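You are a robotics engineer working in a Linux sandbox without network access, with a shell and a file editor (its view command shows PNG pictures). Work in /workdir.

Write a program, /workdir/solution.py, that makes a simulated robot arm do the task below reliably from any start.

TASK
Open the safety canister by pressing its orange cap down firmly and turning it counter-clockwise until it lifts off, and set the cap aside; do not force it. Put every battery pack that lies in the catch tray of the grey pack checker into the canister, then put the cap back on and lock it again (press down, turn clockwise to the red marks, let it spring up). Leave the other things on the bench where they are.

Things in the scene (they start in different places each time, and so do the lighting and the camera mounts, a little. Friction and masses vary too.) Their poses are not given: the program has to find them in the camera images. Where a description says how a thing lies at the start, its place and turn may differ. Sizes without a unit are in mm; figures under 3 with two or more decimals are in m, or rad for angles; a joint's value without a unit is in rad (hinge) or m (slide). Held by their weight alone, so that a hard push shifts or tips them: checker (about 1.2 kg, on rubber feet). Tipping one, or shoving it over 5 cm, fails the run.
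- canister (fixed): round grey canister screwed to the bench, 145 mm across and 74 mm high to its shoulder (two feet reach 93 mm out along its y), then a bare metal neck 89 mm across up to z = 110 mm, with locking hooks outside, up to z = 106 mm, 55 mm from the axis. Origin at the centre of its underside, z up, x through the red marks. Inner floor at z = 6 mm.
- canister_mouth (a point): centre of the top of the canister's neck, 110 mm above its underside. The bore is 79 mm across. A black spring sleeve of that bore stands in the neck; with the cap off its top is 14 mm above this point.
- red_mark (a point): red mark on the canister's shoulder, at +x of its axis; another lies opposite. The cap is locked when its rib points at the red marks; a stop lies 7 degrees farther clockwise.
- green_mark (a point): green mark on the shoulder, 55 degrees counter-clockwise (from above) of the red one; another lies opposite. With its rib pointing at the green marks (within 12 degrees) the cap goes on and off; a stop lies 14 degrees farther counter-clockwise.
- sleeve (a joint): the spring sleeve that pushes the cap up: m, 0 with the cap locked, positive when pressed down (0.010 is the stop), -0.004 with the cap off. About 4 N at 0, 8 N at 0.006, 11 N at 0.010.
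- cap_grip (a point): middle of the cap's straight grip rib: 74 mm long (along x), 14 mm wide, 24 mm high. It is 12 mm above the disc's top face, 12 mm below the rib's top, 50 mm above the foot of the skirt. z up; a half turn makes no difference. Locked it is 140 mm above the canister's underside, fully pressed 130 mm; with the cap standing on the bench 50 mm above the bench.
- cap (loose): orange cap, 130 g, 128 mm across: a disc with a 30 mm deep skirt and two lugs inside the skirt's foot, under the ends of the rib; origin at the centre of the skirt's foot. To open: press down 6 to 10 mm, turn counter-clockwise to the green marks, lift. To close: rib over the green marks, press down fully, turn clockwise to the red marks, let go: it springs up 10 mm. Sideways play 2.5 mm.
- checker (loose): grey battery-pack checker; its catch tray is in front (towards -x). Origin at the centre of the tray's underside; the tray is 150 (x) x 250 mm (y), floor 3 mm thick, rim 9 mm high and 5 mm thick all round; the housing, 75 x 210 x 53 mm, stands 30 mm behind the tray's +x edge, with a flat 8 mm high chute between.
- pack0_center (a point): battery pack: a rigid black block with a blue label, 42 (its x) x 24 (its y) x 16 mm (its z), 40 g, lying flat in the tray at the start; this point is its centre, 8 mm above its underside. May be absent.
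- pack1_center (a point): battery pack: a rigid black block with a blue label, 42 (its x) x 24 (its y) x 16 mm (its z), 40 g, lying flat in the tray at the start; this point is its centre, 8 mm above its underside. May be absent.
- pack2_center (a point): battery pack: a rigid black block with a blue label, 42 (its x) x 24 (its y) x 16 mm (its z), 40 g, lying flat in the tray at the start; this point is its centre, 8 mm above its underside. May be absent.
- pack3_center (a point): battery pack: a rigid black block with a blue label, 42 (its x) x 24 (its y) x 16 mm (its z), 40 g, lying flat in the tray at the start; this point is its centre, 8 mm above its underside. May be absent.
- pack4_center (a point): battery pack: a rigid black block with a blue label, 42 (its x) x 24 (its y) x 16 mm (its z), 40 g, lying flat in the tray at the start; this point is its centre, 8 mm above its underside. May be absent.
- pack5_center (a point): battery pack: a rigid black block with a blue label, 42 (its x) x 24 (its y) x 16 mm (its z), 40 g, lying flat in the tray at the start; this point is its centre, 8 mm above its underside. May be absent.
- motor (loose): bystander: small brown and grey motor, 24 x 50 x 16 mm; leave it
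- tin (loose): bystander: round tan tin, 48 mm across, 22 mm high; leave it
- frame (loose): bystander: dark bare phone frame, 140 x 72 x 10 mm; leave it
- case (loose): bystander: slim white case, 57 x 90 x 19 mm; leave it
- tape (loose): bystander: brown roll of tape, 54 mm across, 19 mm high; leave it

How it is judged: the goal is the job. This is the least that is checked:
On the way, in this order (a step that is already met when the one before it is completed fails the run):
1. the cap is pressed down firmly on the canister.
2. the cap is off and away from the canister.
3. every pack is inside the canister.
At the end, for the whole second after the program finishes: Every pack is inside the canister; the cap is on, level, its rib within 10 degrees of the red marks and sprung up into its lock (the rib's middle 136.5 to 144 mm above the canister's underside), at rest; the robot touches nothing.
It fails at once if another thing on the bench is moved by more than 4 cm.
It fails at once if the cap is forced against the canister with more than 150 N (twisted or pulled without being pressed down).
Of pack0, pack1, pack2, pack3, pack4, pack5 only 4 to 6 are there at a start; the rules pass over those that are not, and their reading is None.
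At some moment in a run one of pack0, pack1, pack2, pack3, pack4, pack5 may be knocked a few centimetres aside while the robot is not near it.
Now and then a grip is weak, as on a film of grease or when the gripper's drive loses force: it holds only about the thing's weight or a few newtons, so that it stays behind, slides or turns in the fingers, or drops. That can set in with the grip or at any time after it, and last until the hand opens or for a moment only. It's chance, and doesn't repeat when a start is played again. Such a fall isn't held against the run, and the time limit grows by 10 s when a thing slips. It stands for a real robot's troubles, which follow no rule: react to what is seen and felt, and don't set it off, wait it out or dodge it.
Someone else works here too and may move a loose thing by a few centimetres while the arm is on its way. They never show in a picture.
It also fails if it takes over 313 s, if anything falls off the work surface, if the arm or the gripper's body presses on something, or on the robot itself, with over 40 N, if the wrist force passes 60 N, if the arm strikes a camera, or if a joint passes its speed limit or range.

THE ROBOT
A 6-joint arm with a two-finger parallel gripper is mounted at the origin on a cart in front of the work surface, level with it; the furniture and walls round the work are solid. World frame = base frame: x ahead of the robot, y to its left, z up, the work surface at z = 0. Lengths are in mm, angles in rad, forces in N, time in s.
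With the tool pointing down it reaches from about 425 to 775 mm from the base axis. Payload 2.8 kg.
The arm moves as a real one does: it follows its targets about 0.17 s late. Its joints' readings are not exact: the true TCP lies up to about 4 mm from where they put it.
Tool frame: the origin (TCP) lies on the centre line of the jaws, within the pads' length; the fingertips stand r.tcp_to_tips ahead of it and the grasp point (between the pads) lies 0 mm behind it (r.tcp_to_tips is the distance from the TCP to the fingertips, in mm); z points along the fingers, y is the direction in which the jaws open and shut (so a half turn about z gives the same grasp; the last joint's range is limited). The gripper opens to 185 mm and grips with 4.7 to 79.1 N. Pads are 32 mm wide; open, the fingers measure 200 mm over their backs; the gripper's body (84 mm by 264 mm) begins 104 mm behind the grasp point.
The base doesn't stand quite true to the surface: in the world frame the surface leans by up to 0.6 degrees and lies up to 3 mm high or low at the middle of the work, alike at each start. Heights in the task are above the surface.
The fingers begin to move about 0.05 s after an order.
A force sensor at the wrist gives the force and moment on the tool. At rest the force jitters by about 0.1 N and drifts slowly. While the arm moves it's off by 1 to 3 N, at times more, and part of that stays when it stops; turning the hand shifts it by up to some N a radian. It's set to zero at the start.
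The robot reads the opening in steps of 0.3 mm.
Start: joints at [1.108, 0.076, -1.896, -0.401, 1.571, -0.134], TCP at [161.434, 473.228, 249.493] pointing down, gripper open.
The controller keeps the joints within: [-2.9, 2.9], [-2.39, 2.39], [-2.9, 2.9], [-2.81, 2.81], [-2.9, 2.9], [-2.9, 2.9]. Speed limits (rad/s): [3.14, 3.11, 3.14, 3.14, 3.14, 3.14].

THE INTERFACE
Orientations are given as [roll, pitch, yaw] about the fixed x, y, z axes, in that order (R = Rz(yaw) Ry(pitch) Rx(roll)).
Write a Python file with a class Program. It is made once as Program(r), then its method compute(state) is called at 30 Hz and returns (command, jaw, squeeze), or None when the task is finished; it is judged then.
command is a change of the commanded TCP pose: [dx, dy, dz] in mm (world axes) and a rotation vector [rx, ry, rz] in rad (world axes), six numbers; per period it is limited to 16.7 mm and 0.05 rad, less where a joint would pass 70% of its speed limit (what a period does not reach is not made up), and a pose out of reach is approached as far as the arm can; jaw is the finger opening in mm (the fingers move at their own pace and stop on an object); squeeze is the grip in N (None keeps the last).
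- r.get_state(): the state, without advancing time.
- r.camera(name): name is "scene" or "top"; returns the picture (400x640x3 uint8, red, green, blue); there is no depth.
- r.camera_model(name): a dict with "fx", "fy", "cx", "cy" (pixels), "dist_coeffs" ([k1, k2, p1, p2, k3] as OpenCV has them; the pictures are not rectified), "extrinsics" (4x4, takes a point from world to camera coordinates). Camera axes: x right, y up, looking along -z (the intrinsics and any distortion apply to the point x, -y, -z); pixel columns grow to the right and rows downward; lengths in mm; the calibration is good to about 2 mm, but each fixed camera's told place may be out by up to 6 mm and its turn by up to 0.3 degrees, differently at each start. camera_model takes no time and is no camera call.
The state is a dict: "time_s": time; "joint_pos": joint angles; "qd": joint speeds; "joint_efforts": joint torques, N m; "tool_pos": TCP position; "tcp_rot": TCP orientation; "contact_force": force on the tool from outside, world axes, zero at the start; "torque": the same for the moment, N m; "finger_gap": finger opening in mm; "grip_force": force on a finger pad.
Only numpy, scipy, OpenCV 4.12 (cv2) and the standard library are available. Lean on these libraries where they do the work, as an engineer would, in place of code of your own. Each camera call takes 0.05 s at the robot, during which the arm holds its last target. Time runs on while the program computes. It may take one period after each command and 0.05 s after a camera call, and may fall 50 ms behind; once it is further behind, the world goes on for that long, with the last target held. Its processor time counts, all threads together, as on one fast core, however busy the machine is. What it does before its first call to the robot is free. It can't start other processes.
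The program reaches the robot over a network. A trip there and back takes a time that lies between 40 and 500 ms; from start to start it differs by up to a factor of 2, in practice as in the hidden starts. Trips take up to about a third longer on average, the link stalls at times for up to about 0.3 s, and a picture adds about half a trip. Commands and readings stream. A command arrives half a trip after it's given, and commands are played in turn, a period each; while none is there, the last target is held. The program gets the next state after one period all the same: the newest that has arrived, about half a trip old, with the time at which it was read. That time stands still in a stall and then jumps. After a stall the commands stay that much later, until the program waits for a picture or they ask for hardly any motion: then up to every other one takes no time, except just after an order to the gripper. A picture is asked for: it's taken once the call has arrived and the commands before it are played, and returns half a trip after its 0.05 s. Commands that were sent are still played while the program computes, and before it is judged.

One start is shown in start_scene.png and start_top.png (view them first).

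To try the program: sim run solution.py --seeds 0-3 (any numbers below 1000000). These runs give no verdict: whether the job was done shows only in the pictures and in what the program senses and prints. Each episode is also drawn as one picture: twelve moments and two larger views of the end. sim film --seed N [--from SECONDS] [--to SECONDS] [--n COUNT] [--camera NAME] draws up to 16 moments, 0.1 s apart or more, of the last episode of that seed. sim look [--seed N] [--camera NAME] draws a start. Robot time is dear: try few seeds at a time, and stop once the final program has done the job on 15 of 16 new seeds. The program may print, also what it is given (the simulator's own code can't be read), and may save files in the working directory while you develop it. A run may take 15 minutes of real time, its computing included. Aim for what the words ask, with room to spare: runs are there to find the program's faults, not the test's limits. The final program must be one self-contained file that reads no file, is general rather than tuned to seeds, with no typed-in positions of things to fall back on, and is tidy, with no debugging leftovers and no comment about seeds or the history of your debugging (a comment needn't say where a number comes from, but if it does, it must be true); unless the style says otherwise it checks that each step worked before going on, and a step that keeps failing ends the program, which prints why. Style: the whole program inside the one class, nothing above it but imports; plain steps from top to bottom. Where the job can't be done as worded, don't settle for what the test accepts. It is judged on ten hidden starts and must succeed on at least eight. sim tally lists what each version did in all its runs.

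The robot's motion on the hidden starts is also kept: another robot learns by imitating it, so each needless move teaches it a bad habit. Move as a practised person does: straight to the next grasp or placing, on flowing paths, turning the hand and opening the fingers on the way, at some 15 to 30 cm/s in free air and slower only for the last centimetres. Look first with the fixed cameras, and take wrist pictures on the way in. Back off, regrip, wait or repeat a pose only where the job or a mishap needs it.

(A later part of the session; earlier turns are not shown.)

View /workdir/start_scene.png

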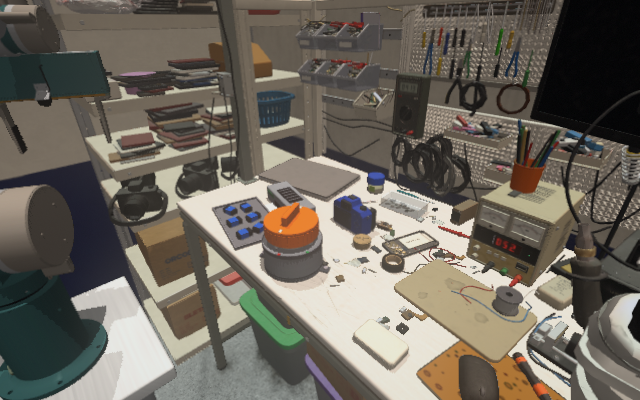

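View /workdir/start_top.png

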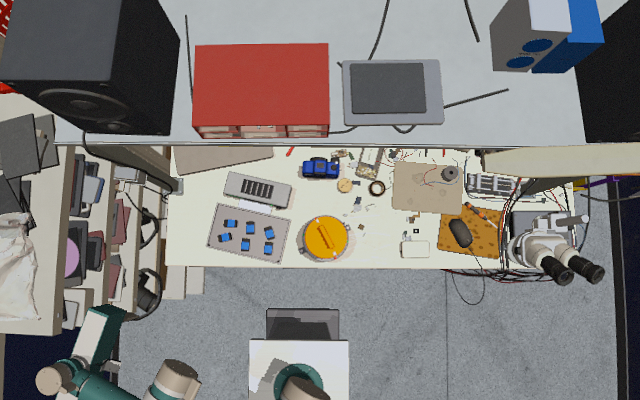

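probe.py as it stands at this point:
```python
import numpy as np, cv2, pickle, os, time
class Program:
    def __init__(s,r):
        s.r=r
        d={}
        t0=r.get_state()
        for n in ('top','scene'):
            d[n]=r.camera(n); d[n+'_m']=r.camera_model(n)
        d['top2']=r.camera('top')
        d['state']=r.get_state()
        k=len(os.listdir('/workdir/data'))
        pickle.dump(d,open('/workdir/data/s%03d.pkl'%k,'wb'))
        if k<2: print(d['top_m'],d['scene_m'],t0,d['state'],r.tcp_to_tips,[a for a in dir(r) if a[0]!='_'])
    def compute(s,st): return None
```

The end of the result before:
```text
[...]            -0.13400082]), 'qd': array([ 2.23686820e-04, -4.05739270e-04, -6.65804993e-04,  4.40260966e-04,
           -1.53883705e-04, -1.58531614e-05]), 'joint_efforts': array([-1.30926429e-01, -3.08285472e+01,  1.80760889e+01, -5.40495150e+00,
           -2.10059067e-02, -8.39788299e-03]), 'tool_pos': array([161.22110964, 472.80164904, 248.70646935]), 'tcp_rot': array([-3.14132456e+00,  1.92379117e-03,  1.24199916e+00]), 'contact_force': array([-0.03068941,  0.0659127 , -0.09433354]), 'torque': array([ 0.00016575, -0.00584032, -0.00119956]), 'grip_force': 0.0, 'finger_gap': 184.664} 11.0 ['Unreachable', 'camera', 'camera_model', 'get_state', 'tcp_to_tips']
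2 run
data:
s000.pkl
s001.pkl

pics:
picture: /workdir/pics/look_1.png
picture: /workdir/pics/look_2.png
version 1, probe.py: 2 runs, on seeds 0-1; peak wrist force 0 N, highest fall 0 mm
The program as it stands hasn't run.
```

```bash
cd /workdir; sim run probe.py --seeds 2-13 | grep seed; cat > v.py <<'E'
import pickle,cv2,numpy as np,glob
D=[pickle.load(open(f,'rb')) for f in sorted(glob.glob('data/s*.pkl'))]
def mont(n,x0,x1,y0,y1,s,ids,cols,out):
    T=[cv2.resize(D[i][n][y0:y1,x0:x1,::-1],None,fx=s,fy=s,interpolation=cv2.INTER_CUBIC) for i in ids]
    cv2.imwrite(out,np.vstack([np.hstack(T[i:i+cols]) for i in range(0,len(T),cols)]))
mont('top',160,460,130,290,2,range(12),3,'t.png')
mont('scene',160,460,140,380,2,range(12),3,'s.png')
E
python3 v.py
```

View /workdir/t.png

View /workdir/s.png

```text
seed 2: ran (1.8 s)
seed 3: ran (1.66 s)
seed 4: ran (1.67 s)
seed 5: ran (1.91 s)
seed 6: ran (1.75 s)
seed 7: ran (1.81 s)
seed 8: ran (1.75 s)
seed 9: ran (1.72 s)
seed 10: ran (1.72 s)
seed 11: ran (1.79 s)
seed 12: ran (1.84 s)
seed 13: ran (1.84 s)
```

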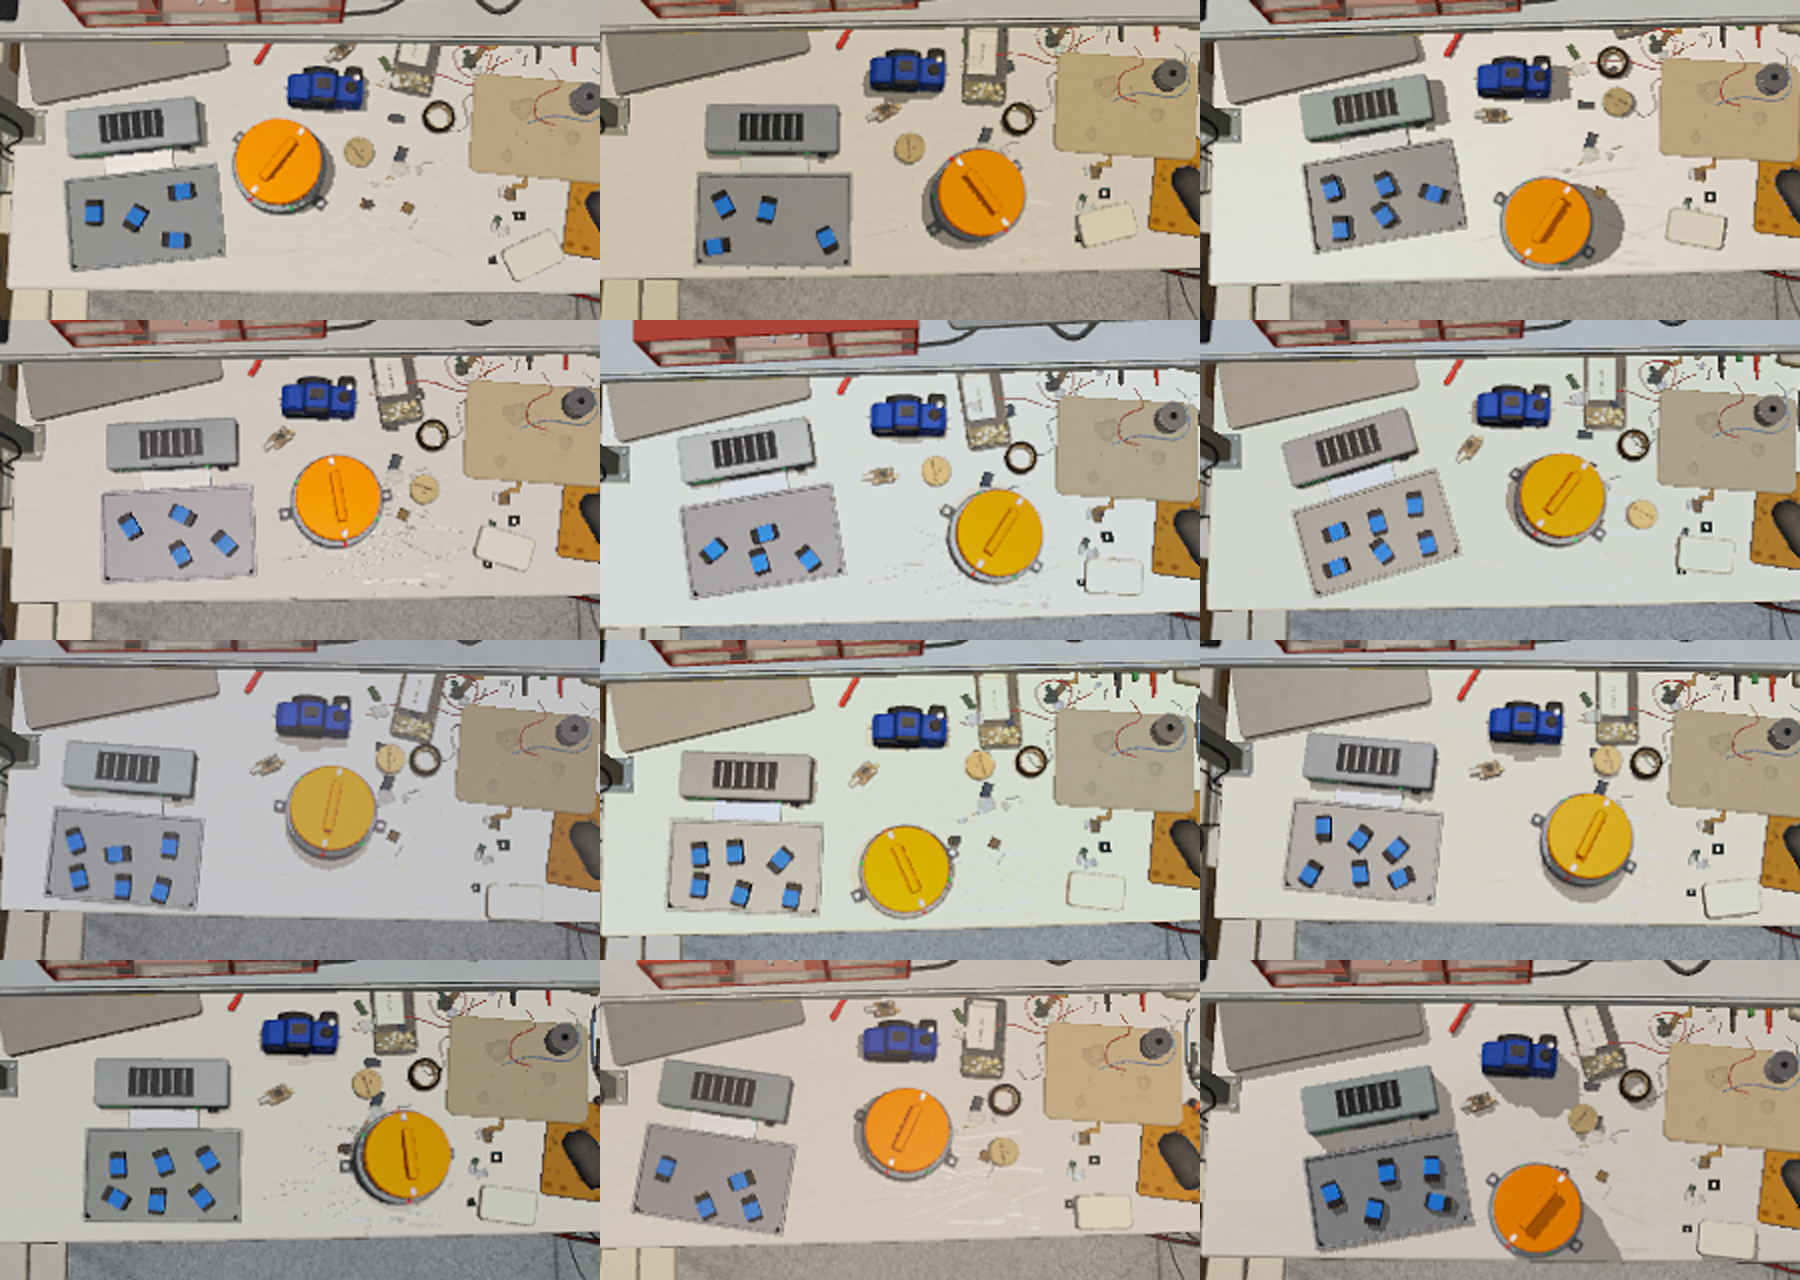

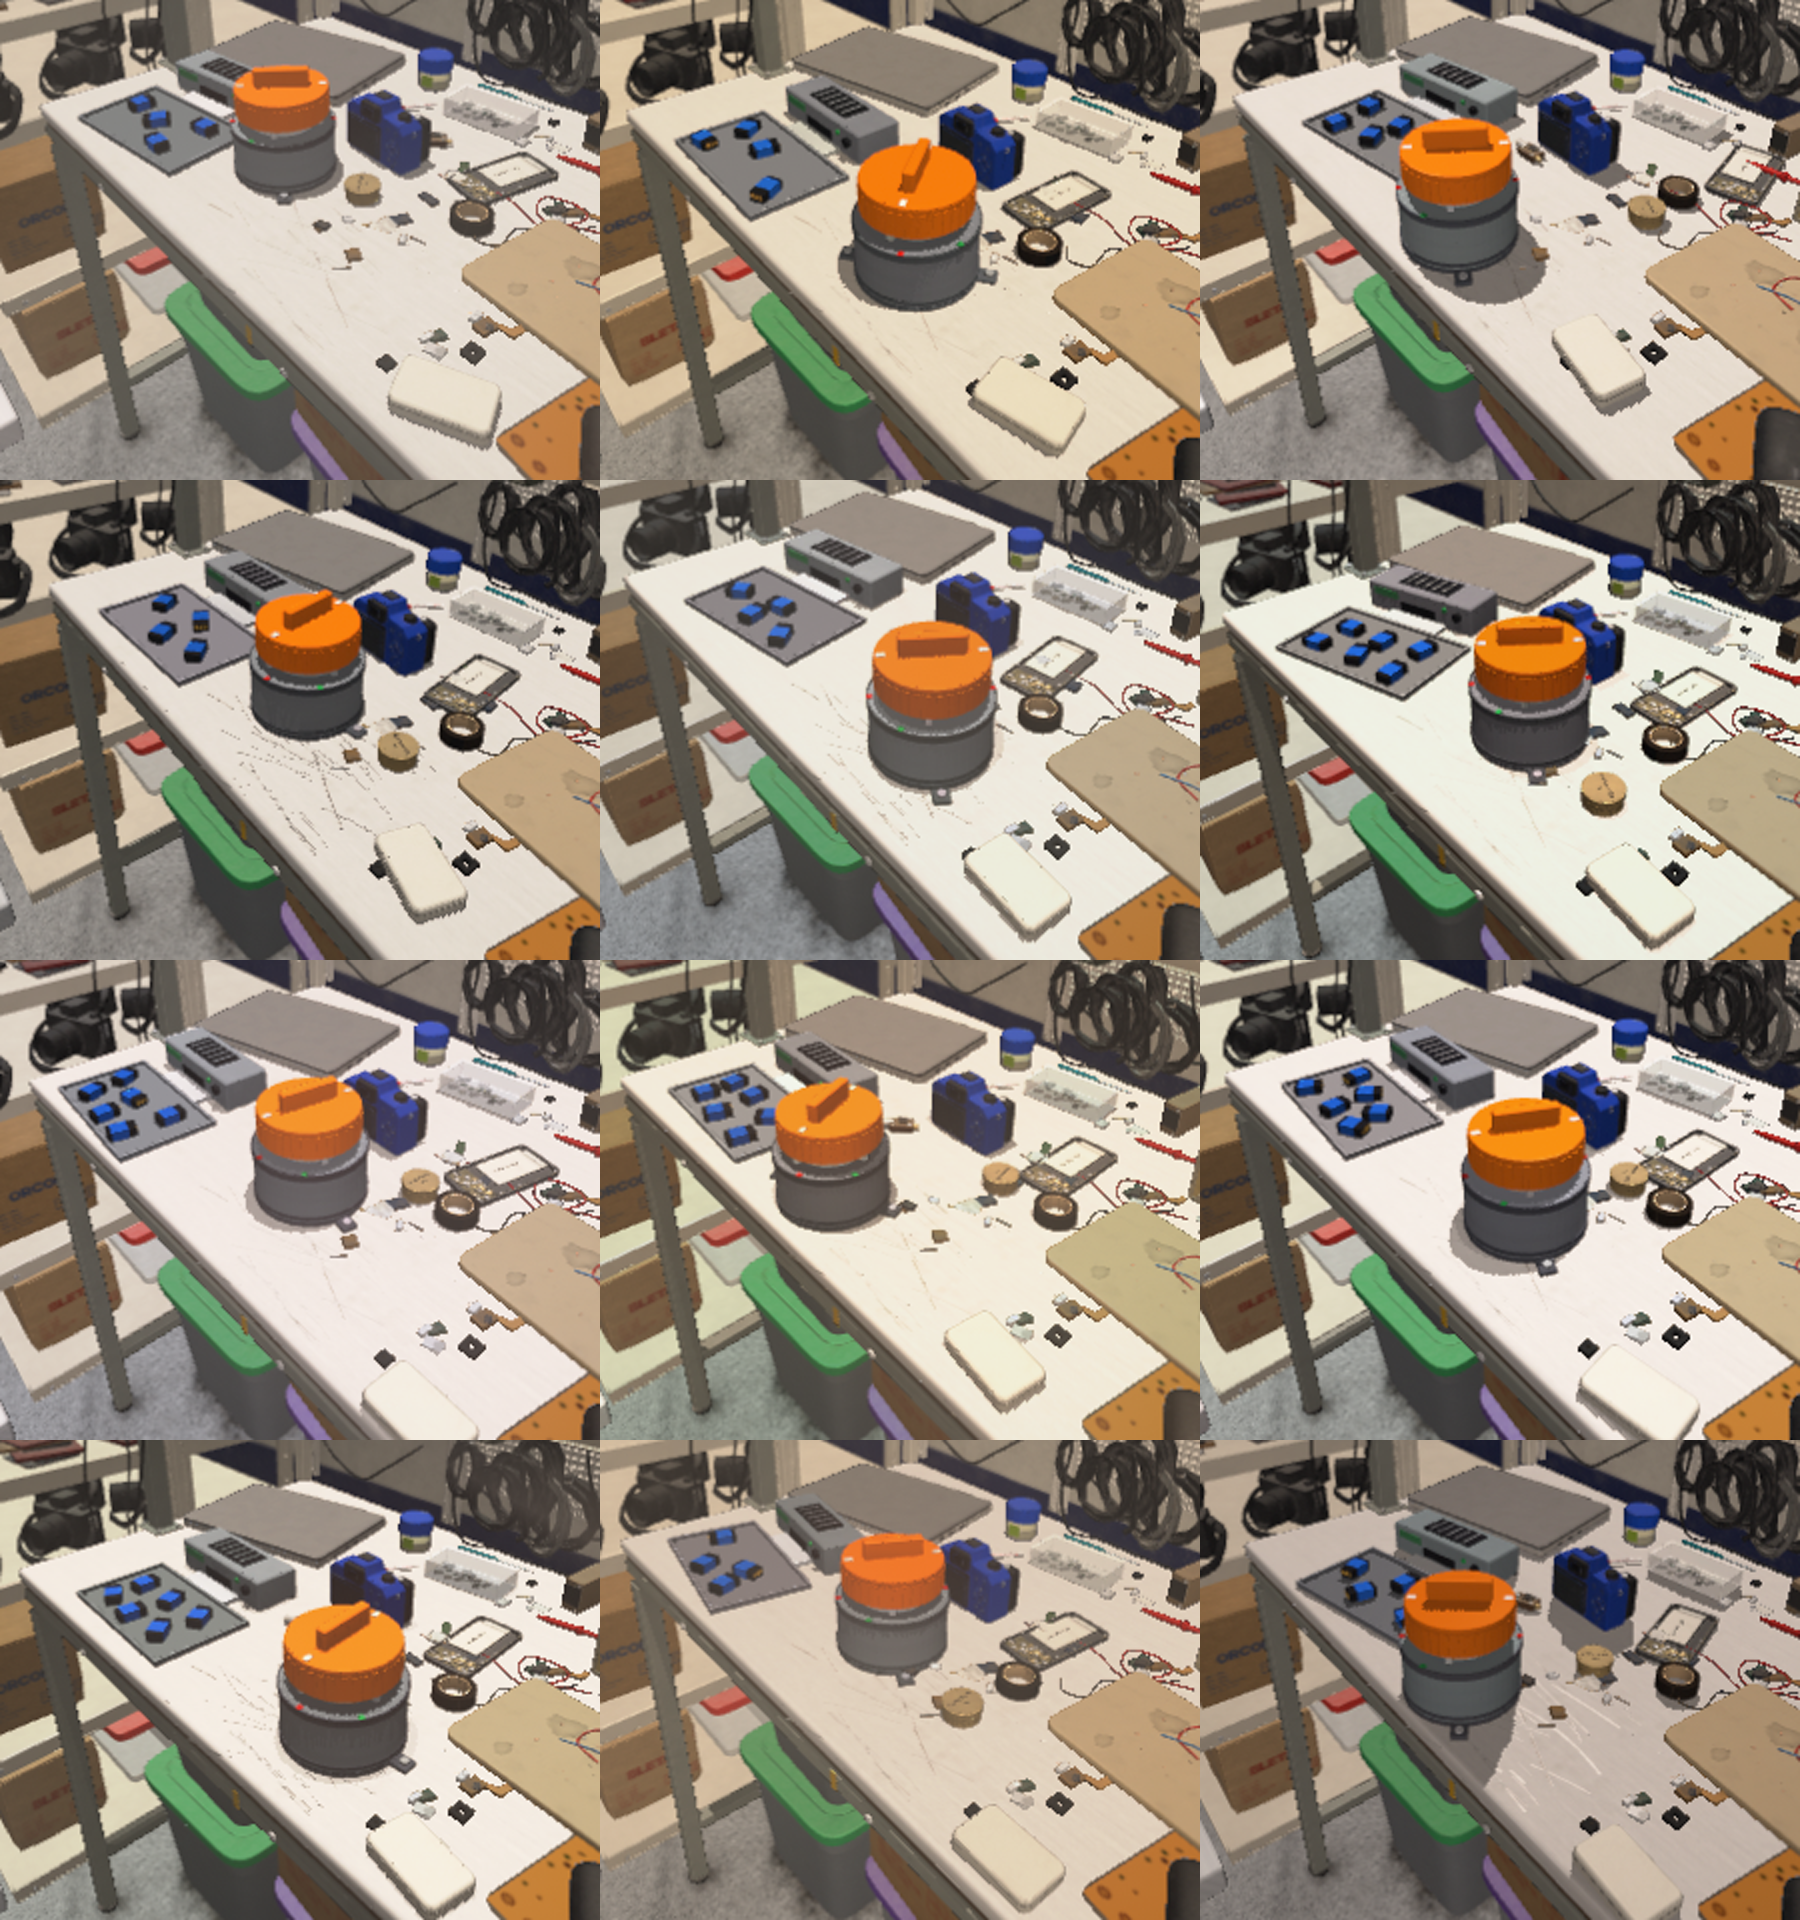

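```bash
cd /workdir; cat > u.py <<'E'
import pickle,cv2,numpy as np,glob
def load(): return [pickle.load(open(f,'rb')) for f in sorted(glob.glob('data/s*.pkl'))]
def proj(m,P):
    P=np.asarray(P,float);E=m['extrinsics'];c=P@E[:3,:3].T+E[:3,3]
    x=c[...,0]/-c[...,2];y=c[...,1]/c[...,2];k=1+m['dist_coeffs'][0]*(x*x+y*y)
    return np.stack([m['fx']*x*k+m['cx'],m['fy']*y*k+m['cy']],-1)
def ortho(img,m,z,x0,x1,y0,y1,s):
    X,Y=np.meshgrid(np.arange(x1,x0,-s),np.arange(y1,y0,-s),indexing='ij')
    p=proj(m,np.stack([X,Y,X*0+z],-1)).astype(np.float32)
    return cv2.remap(img,p[...,0],p[...,1],cv2.INTER_CUBIC)
def grid(T,c):
    while len(T)%c: T.append(T[0]*0)
    return np.vstack([np.hstack(T[i:i+c]) for i in range(0,len(T),c)])
E
cat > v.py <<'E'
from u import *
D=load();T=[]
for d in D[:6]:
    o=ortho(d['top'],d['top_m'],0,350,850,-500,500,1.)[...,::-1].copy()
    for x in range(400,850,100): cv2.line(o,(0,850-x),(15,850-x),(0,0,255));cv2.putText(o,str(x),(15,855-x),0,.4,(0,0,255))
    for y in range(-400,500,100): cv2.line(o,(500-y,500),(500-y,485),(0,0,255));cv2.putText(o,str(y),(490-y,480),0,.4,(0,0,255))
    for r in(425,775):cv2.circle(o,(500,850),r,(0,200,0))
    T.append(o)
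cv2.imwrite('t.png',grid(T,2))
for d in D:
    print([np.linalg.inv(d[n+'_m']['extrinsics'])[:3,3].round() for n in('top','scene')],d['state']['time_s'],np.abs(d['top'].astype(int)-d['top2']).mean())
E
python3 v.py
```

View /workdir/t.png

```text
[array([ 411.,  -32., 1407.]), array([ 110., -644.,  512.])] 0.375 1.4076328125
[array([ 411.,  -43., 1402.]), array([ 126., -626.,  514.])] 0.425 1.5380807291666667
[array([ 397.,  -50., 1431.]), array([ 106., -645.,  520.])] 0.45 1.5109661458333334
[array([ 413.,  -51., 1426.]), array([ 115., -633.,  524.])] 0.3333 1.47278125
[array([ 413.,  -44., 1399.]), array([ 122., -622.,  536.])] 0.35 1.4917825520833334
[array([ 388.,  -44., 1429.]), array([ 117., -617.,  513.])] 0.5833 1.5742330729166667
[array([ 396.,  -63., 1430.]), array([ 128., -616.,  537.])] 0.4167 1.6088528645833333
[array([ 387.,  -38., 1421.]), array([  95., -625.,  532.])] 0.425 1.5076536458333334
[array([ 385.,  -49., 1426.]), array([ 107., -612.,  512.])] 0.3917 1.5284244791666666
[array([ 412.,  -34., 1399.]), array([  96., -637.,  509.])] 0.4667 1.7600013020833334
[array([ 400.,  -48., 1433.]), array([  97., -623.,  511.])] 0.3917 1.4042903645833333
[array([ 389.,  -46., 1400.]), array([  98., -621.,  533.])] 0.4583 1.50370703125
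[array([ 392.,  -52., 1432.]), array([ 127., -629.,  527.])] 0.5 1.536140625
[array([ 411.,  -58., 1409.]), array([ 115., -626.,  514.])] 0.5 1.37752734375
```

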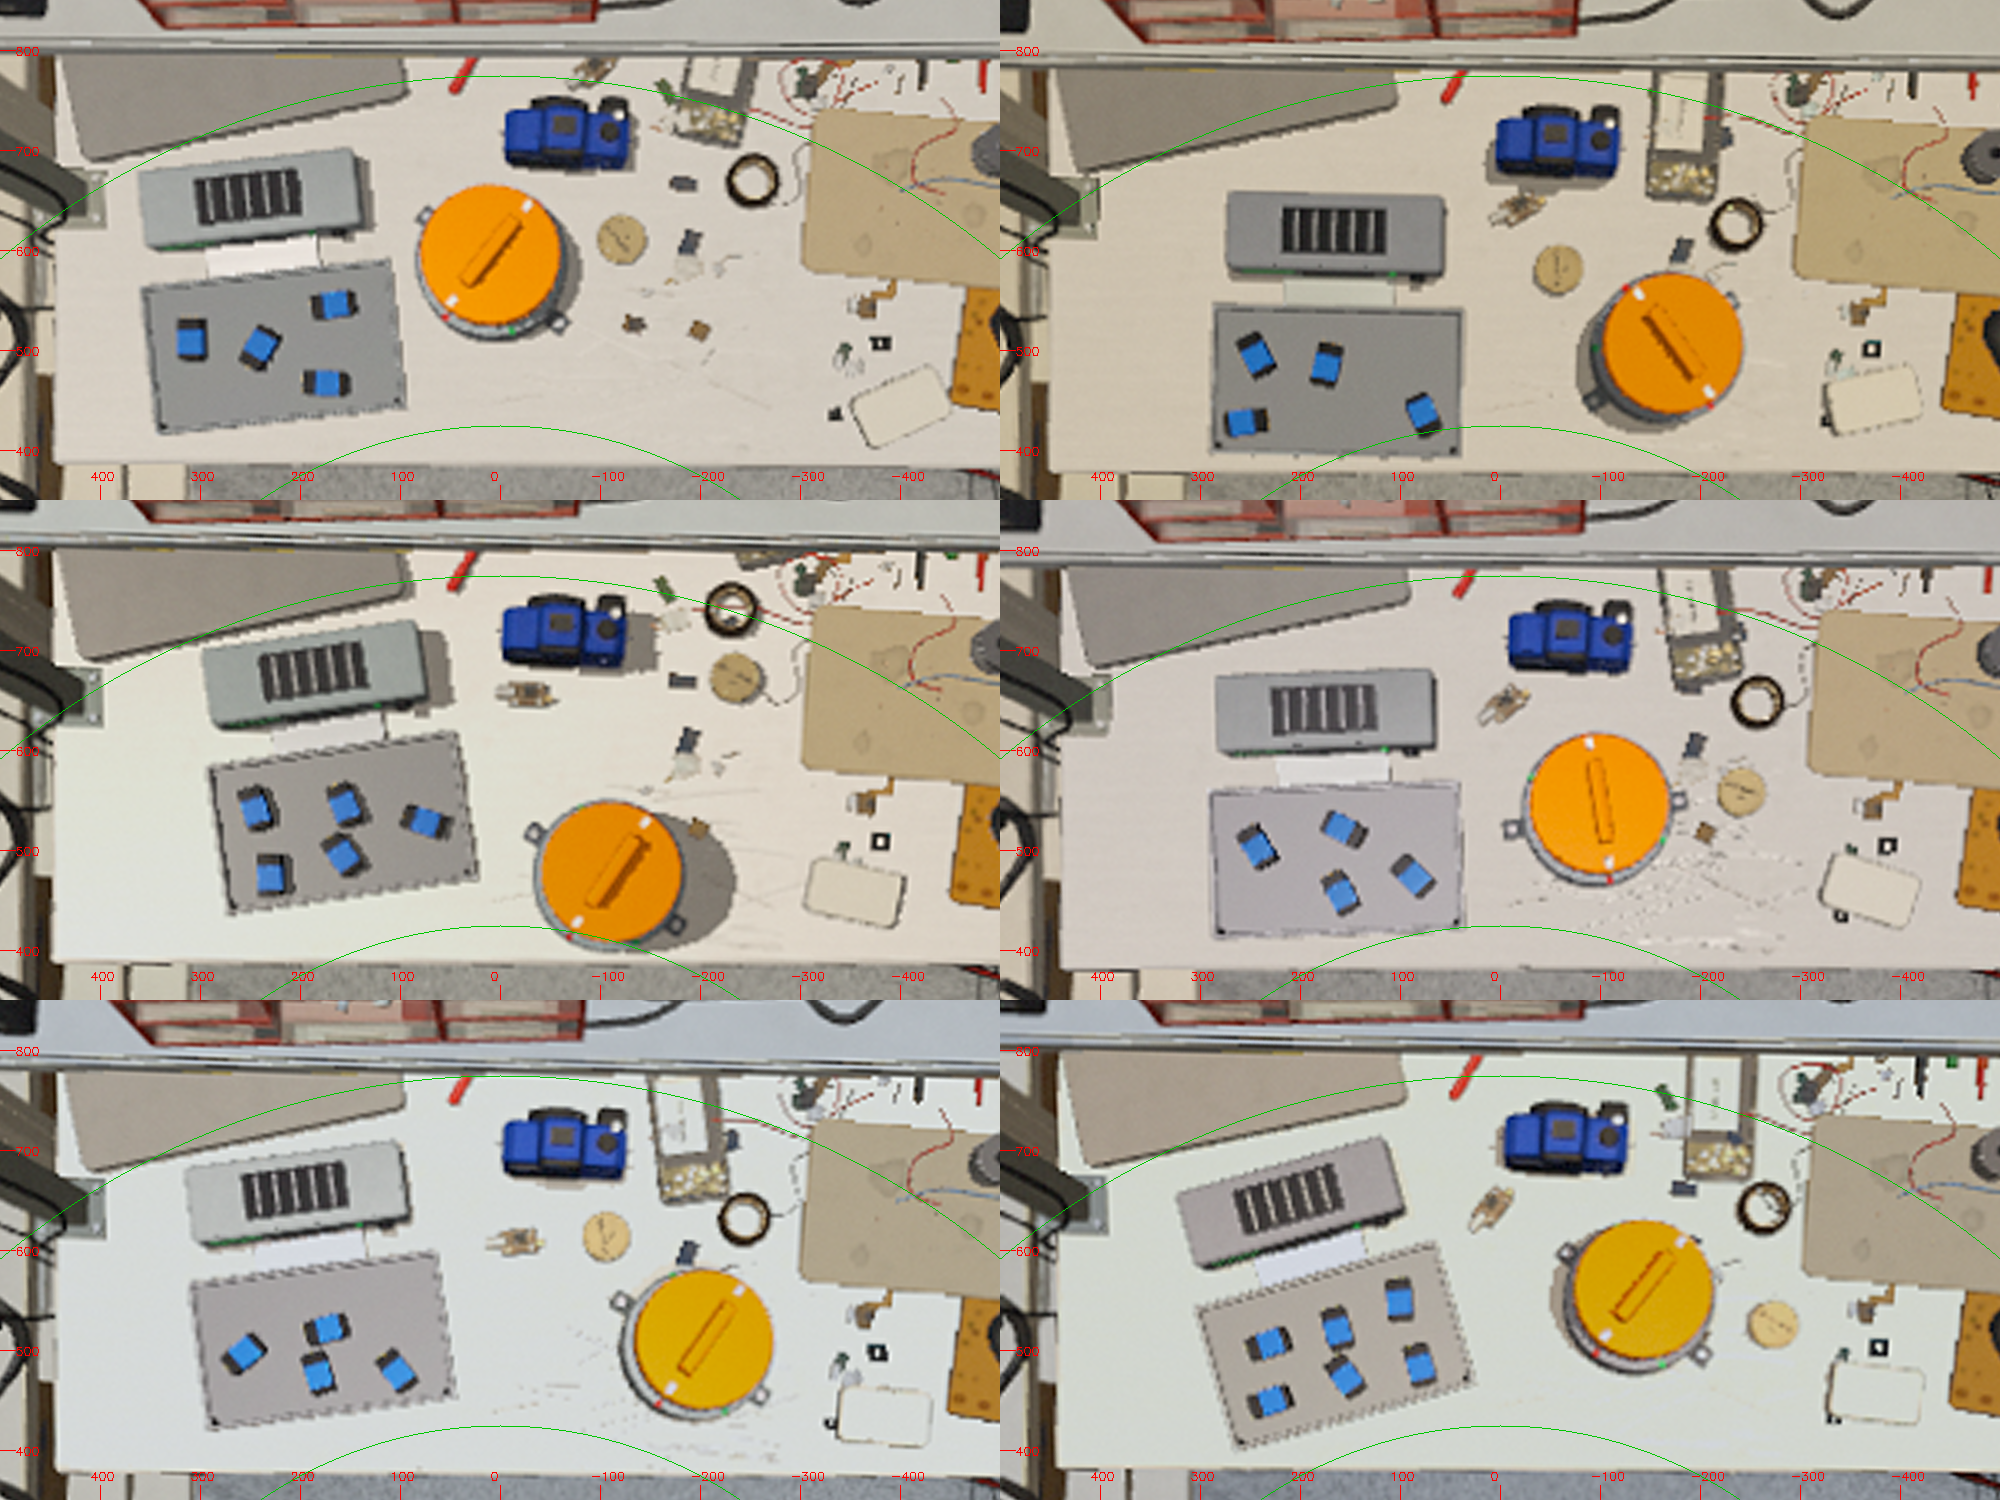

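```bash
cd /workdir; cat > v.py <<'E'
from u import *
D=load();T=[]
for i in (0,2,6,7,11,13):
  d=D[i]
  for n in('top','scene'):
    h=cv2.cvtColor(d[n],cv2.COLOR_RGB2HSV);m=((h[...,0]>5)&(h[...,0]<30)&(h[...,1]>150)&(h[...,2]>120)).astype(np.uint8)
    m[:,410:]=0;m[:150]=0;m[320:]=0;m[:,:200]=0
    k,l,s,c=cv2.connectedComponentsWithStats(m);j=1+s[1:,4].argmax();x,y=c[j].astype(int)
    T.append(cv2.resize(d[n][y-36:y+44,x-40:x+40,::-1],None,fx=6,fy=6,interpolation=cv2.INTER_NEAREST))
    print(i,n,np.percentile(h[l==j],[5,50,95],axis=0).T.tolist())
cv2.imwrite('t.png',grid(T,4))
T=[cv2.resize(D[i]['top'][190:270,190:300,::-1],None,fx=6,fy=6,interpolation=cv2.INTER_NEAREST) for i in (0,2,6,7,11,13)]
cv2.imwrite('s.png',grid(T,3))
E
python3 v.py
```

View /workdir/t.png

View /workdir/s.png

```text
0 top [[15.0, 18.0, 19.0], [255.0, 255.0, 255.0], [187.85000000000002, 242.0, 246.0]]
0 scene [[10.0, 11.0, 14.0], [179.0, 188.0, 212.0], [149.0, 156.0, 249.0]]
2 top [[15.0, 18.0, 19.0], [255.0, 255.0, 255.0], [167.0, 226.0, 228.0]]
2 scene [[12.0, 13.0, 15.0], [213.0, 236.0, 241.0], [141.0, 170.0, 251.0]]
6 top [[18.0, 22.0, 22.0], [169.0, 176.0, 185.0], [185.0, 198.0, 199.0]]
6 scene [[10.0, 12.0, 16.0], [183.0, 200.0, 210.0], [161.0, 209.0, 245.0]]
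7 top [[20.0, 25.0, 25.0], [234.0, 255.0, 255.0], [199.0, 215.0, 217.0]]
7 scene [[10.0, 13.0, 16.0], [184.0, 207.0, 215.0], [143.15, 222.0, 243.0]]
11 top [[15.0, 16.0, 17.0], [255.0, 255.0, 255.0], [158.0, 218.0, 221.0]]
11 scene [[12.0, 12.0, 13.0], [210.0, 236.0, 240.0], [125.0, 154.0, 226.0]]
13 top [[15.0, 18.0, 18.0], [192.65, 206.0, 215.0], [207.0, 229.0, 231.0]]
13 scene [[12.0, 13.0, 15.0], [217.0, 239.0, 244.0], [131.0, 167.5, 247.0]]
```

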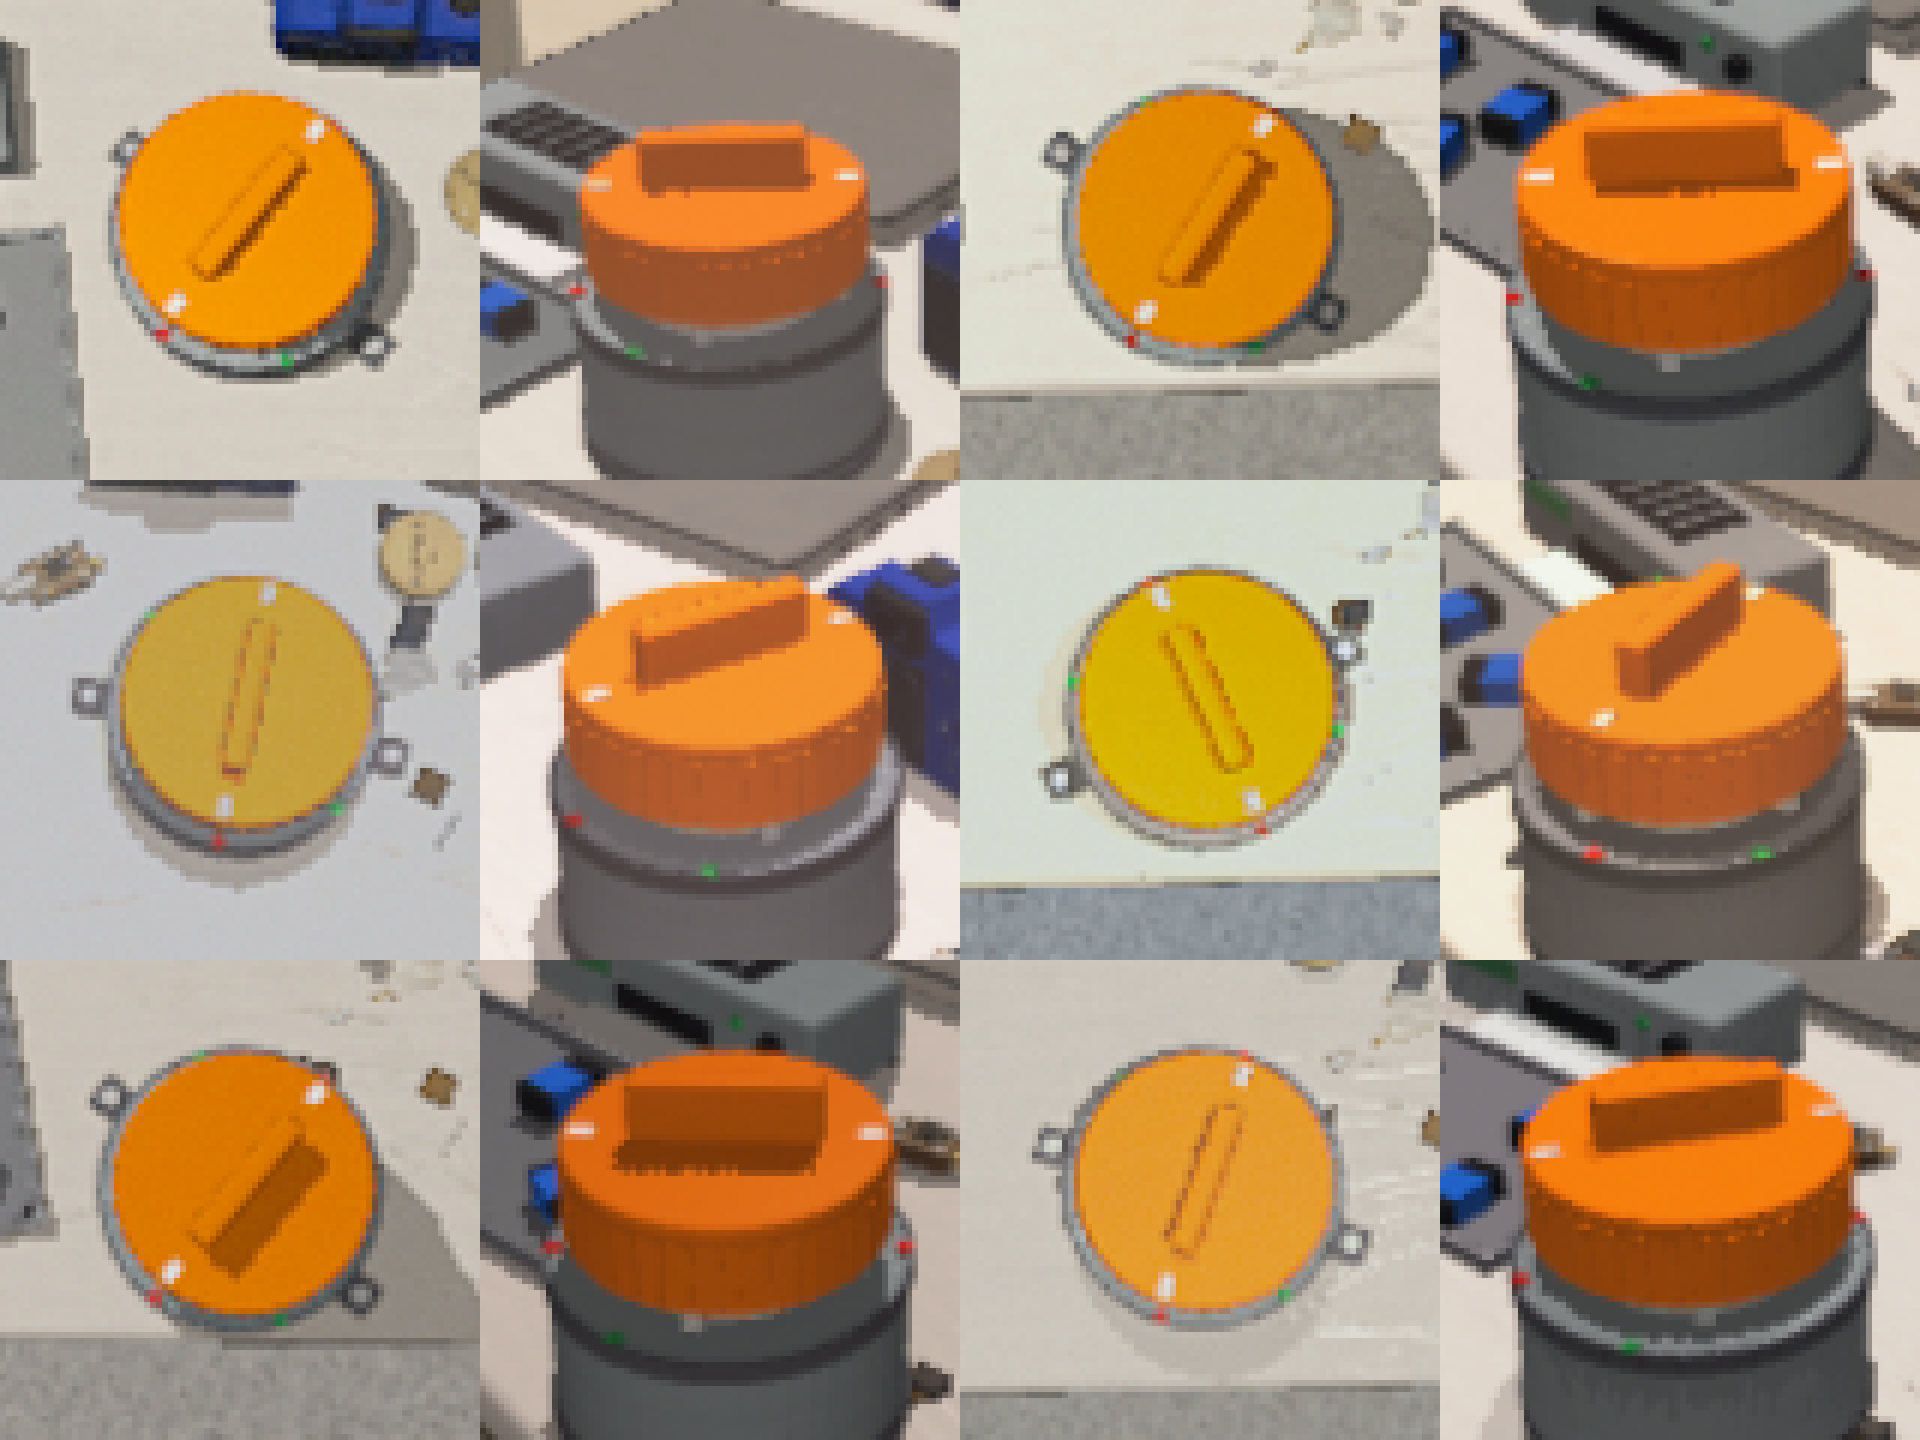

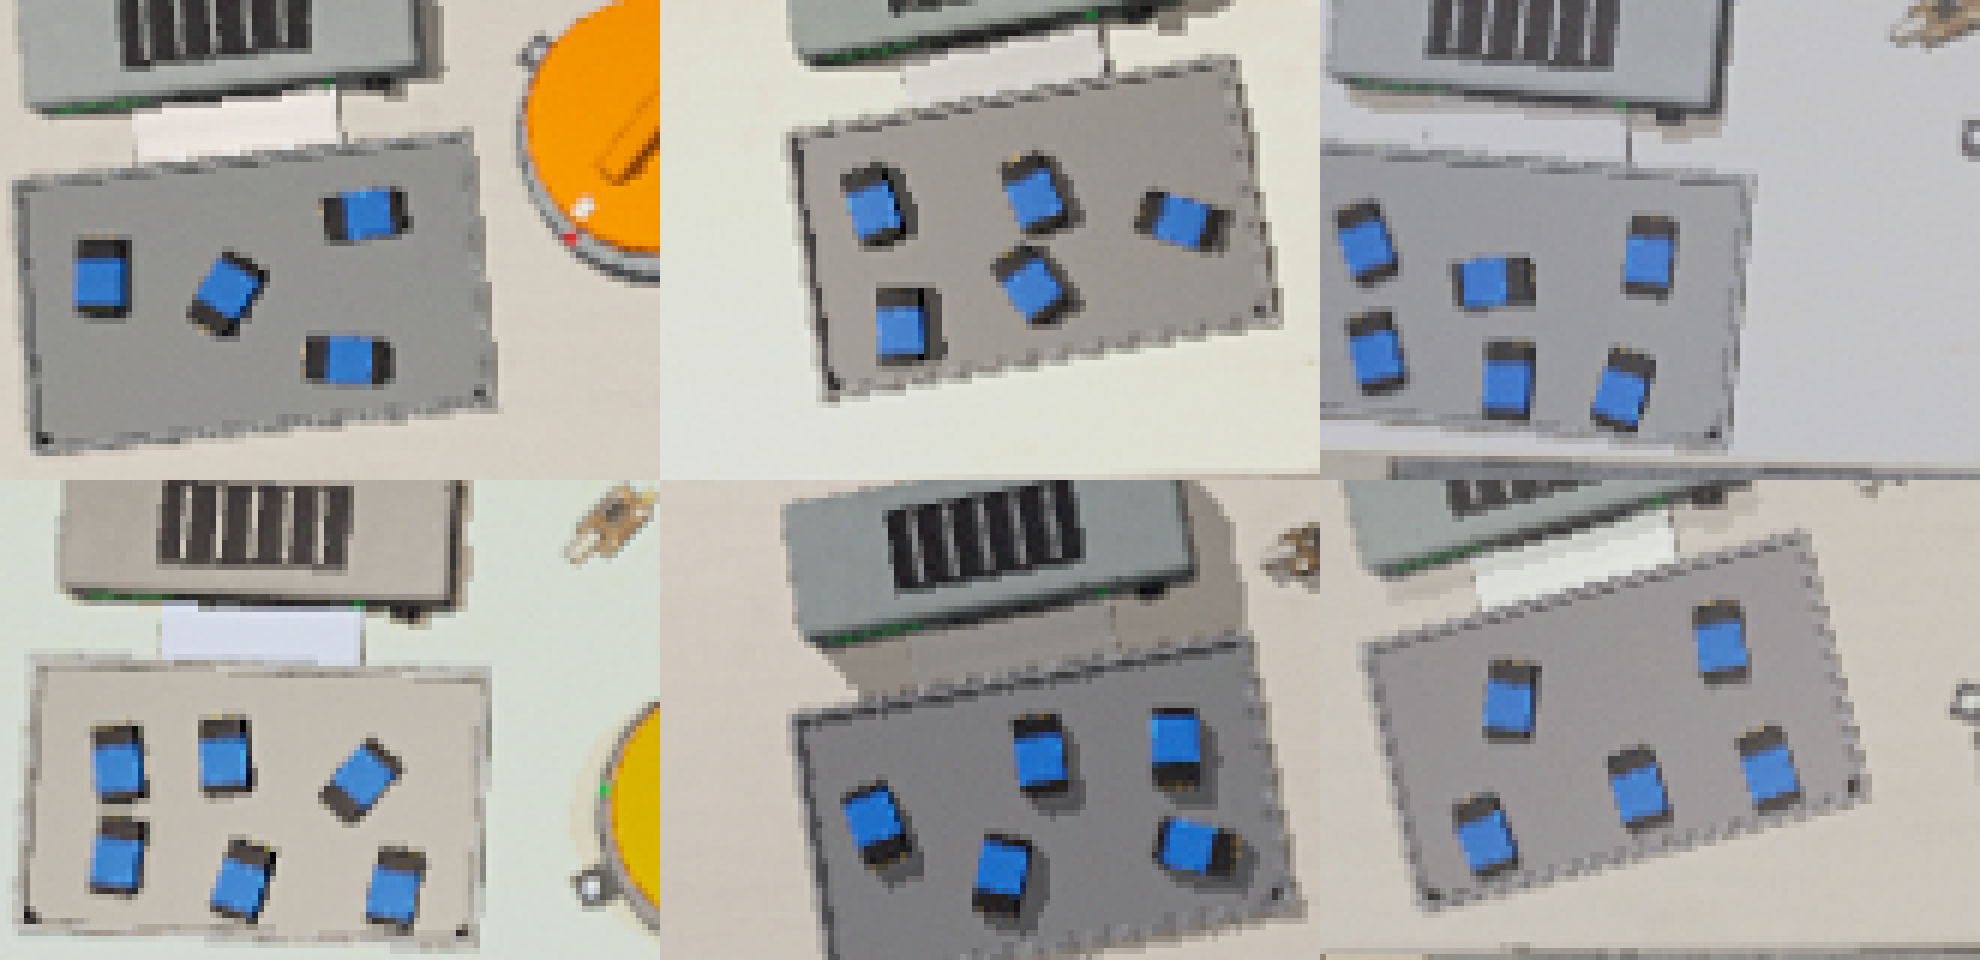

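```bash
cd /workdir; cat > capfit.py <<'E'
from u import *
from scipy import ndimage as ndi, optimize as opt
def back(m,uv,z):
    uv=np.asarray(uv,float).reshape(-1,1,2)
    K=np.array([[m['fx'],0,m['cx']],[0,m['fy'],m['cy']],[0,0,1]])
    n=cv2.undistortPoints(uv,K,np.asarray(m['dist_coeffs'])).reshape(-1,2)
    T=np.linalg.inv(m['extrinsics']);d=np.c_[n[:,0],-n[:,1],-np.ones(len(n))]@T[:3,:3].T
    return T[:3,3]+d*((z-T[2,3])/d[:,2])[:,None]
def fit(img,m,c,free_z=False,R0=64,H=38):
    f=img.astype(np.float32);ch=f[...,0]-f[...,2]
    a=np.linspace(0,2*np.pi,120,endpoint=False);ring=np.c_[np.cos(a),np.sin(a),0*a]
    c=np.array(c,float);R=R0
    for reach in(6,3,2.5):
        P=np.vstack([R*ring,R*ring+[0,0,H]]);uv=proj(m,P+c)
        h=cv2.convexHull(uv.astype(np.float32),returnPoints=False)[:,0]
        P=P[h];uv=uv[h];t=np.roll(uv,-1,0)-np.roll(uv,1,0);n=np.c_[t[:,1],-t[:,0]];n/=np.linalg.norm(n,axis=1)[:,None]
        n*=np.sign(((uv-uv.mean(0))*n).sum(1))[:,None]
        s=np.arange(-reach,reach+.01,.25);q=uv[:,None]+s[None,:,None]*n[:,None]
        v=ndi.map_coordinates(ch,[q[...,1],q[...,0]],order=1)
        hi=v[:,:3].mean(1);lo=v[:,-3:].mean(1);ok=(hi-lo>60)&(lo<60)
        e=s[0]+.25*(np.clip((v-lo[:,None])/np.maximum(hi-lo,1)[:,None],0,1).sum(1)-.5)
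        tg=uv+e[:,None]*n
        def res(p):
            Q=P.copy();Q[:,:2]*=p[2]/R
            return ((proj(m,Q+[p[0],p[1],c[2]])-tg)*n).sum(1)[ok]
        r=opt.least_squares(res,[c[0],c[1],R],loss='soft_l1',f_scale=.3);c[:2]=r.x[:2];R=r.x[2]
    return c,R,ok.mean(),np.median(abs(r.fun))
def marks(img,m,c):
    a=np.radians(np.arange(0,180,.5));rr=np.r_[np.arange(49,58,2.),-np.arange(49,58,2.)]
    P=c+[0,0,38]+np.stack([np.outer(np.cos(a),rr),np.outer(np.sin(a),rr),np.zeros((len(a),len(rr)))],-1)
    uv=proj(m,P);v=ndi.map_coordinates(img[...,2].astype(float),[uv[...,1],uv[...,0]],order=1).mean(1)
    v=ndi.gaussian_filter1d(v,4,mode='wrap');return np.degrees(a[v.argmax()])
def dots(img,m,c,ch):
    a=np.radians(np.arange(0,360,.5));rr=np.arange(66,73,2.)
    P=np.r_[c[:2],74]+np.stack([np.outer(np.cos(a),rr),np.outer(np.sin(a),rr),np.zeros((len(a),len(rr)))],-1)
    f=img.astype(float);g=f[...,1]-np.maximum(f[...,0],f[...,2]) if ch else f[...,0]-2*f[...,1]+f[...,2]
    uv=proj(m,P);v=ndi.map_coordinates(g,[uv[...,1],uv[...,0]],order=1).mean(1)
    v=ndi.gaussian_filter1d(v,3,mode='wrap');return np.degrees(a[v.argmax()])%180,v.max().round()
def rough(img,m,z):
    o=ortho(img,m,z,380,780,-400,400,2.);h=cv2.cvtColor(o,cv2.COLOR_RGB2HSV)
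    k=((h[...,0]>5)&(h[...,0]<32)&(h[...,1]>130)&(h[...,2]>90)).astype(np.float32)
    k=cv2.GaussianBlur(k,(0,0),14);i,j=np.unravel_index(k.argmax(),k.shape);return np.array([780-2*i,400-2*j,z-38.])
if __name__=='__main__':
  np.set_printoptions(precision=1,suppress=True)
  for d in load():
    c=rough(d['top'],d['top_m'],128)
    a=fit(d['top'],d['top_m'],c);b=fit(d['scene'],d['scene_m'],a[0]);b=fit(d['scene'],d['scene_m'],b[0]);a2=fit(d['top2'],d['top_m'],c)
    print(a[0],a2[0]-a[0],b[0]-a[0],np.array([a[1],b[1],a[2],b[2],a[3],b[3]]),marks(d['top'],d['top_m'],a[0]),marks(d['scene'],d['scene_m'],b[0]),*['%.1f/%d'%dots(d[n],d[n+'_m'],x[0],k) for k in(0,1) for n,x in(('top',a),('scene',b))])
E
python3 capfit.py
```

```text
[580.4   6.5  90. ] [-0.  0.  0.] [2.2 6.9 0. ] [62.6 64.3  1.   1.   0.2  0.2] 141.5 141.0 140.5/90 139.0/81 16.0/50 15.0/37
[ 498.7 -161.3   90. ] [-0.  0.  0.] [ 5.6 -9.2  0. ] [62.5 62.4  0.9  1.   0.1  0.1] 35.5 35.0 36.0/89 35.5/107 91.0/27 91.5/54
[ 471.  -105.5   90. ] [-0. -0.  0.] [-7.7  2.9  0. ] [63.2 62.7  1.   1.   0.1  0.1] 146.0 145.0 147.0/67 145.0/95 21.5/21 21.5/29
[535.4 -94.4  90. ] [ 0. -0.  0.] [-2.3  4.8  0. ] [62.7 62.3  1.   1.   0.1  0.1] 9.5 9.0 10.0/94 8.0/99 64.5/30 65.0/53
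[ 502.3 -190.1   90. ] [-0.  0.  0.] [ 4.2 -0.   0. ] [62.  62.7  1.   0.9  0.1  0.1] 145.0 144.5 146.5/80 144.5/98 21.0/35 20.5/48
[ 546.7 -134.2   90. ] [ 0. -0.  0.] [2.8 0.4 0. ] [62.1 62.4  1.   0.9  0.2  0.1] 141.5 140.5 143.0/86 144.5/111 18.0/55 17.0/60
[548.  -97.2  90. ] [-0.  0.  0.] [4.1 9.1 0. ] [62.9 63.3  1.   1.   0.1  0.1] 169.5 168.5 170.0/60 168.5/72 45.0/33 44.5/40
[469.7 -53.7  90. ] [0. 0. 0.] [5.  3.5 0. ] [63.1 62.7  1.   1.   0.1  0.1] 22.5 22.0 23.0/50 22.5/93 78.0/49 78.5/50
[ 519.6 -158.1   90. ] [ 0. -0.  0.] [-6.7  3.3  0. ] [62.8 63.2  1.   1.   0.1  0.1] 153.0 152.5 153.5/56 151.5/60 28.5/32 28.0/39
[ 506.6 -217.8   90. ] [ 0. -0.  0.] [-6.  -1.1  0. ] [62.1 62.2  0.9  1.   0.2  0.1] 5.5 5.0 5.5/78 4.0/97 61.0/44 61.0/50
[549.9 -67.4  90. ] [0. 0. 0.] [7.4 7.1 0. ] [62.6 63.8  1.   1.   0.1  0.1] 153.0 151.5 152.0/70 153.0/84 27.0/38 26.0/37
[450.6 -91.5  90. ] [0. 0. 0.] [ 2.  -0.8  0. ] [62.9 62.2  1.   1.   0.1  0.1] 141.0 140.0 142.5/81 140.0/82 17.0/22 16.0/22
[465.5 -50.4  90. ] [0. 0. 0.] [-1.  -6.5  0. ] [62.6 62.1  0.9  1.   0.1  0.1] 153.0 152.5 153.5/81 152.0/96 29.5/41 28.5/51
[488.3 -69.4  90. ] [ 0. -0.  0.] [-3.9  2.2  0. ] [63.1 62.9  1.   1.   0.1  0.1] 159.0 158.5 160.5/67 159.0/84 36.0/30 35.0/37
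```

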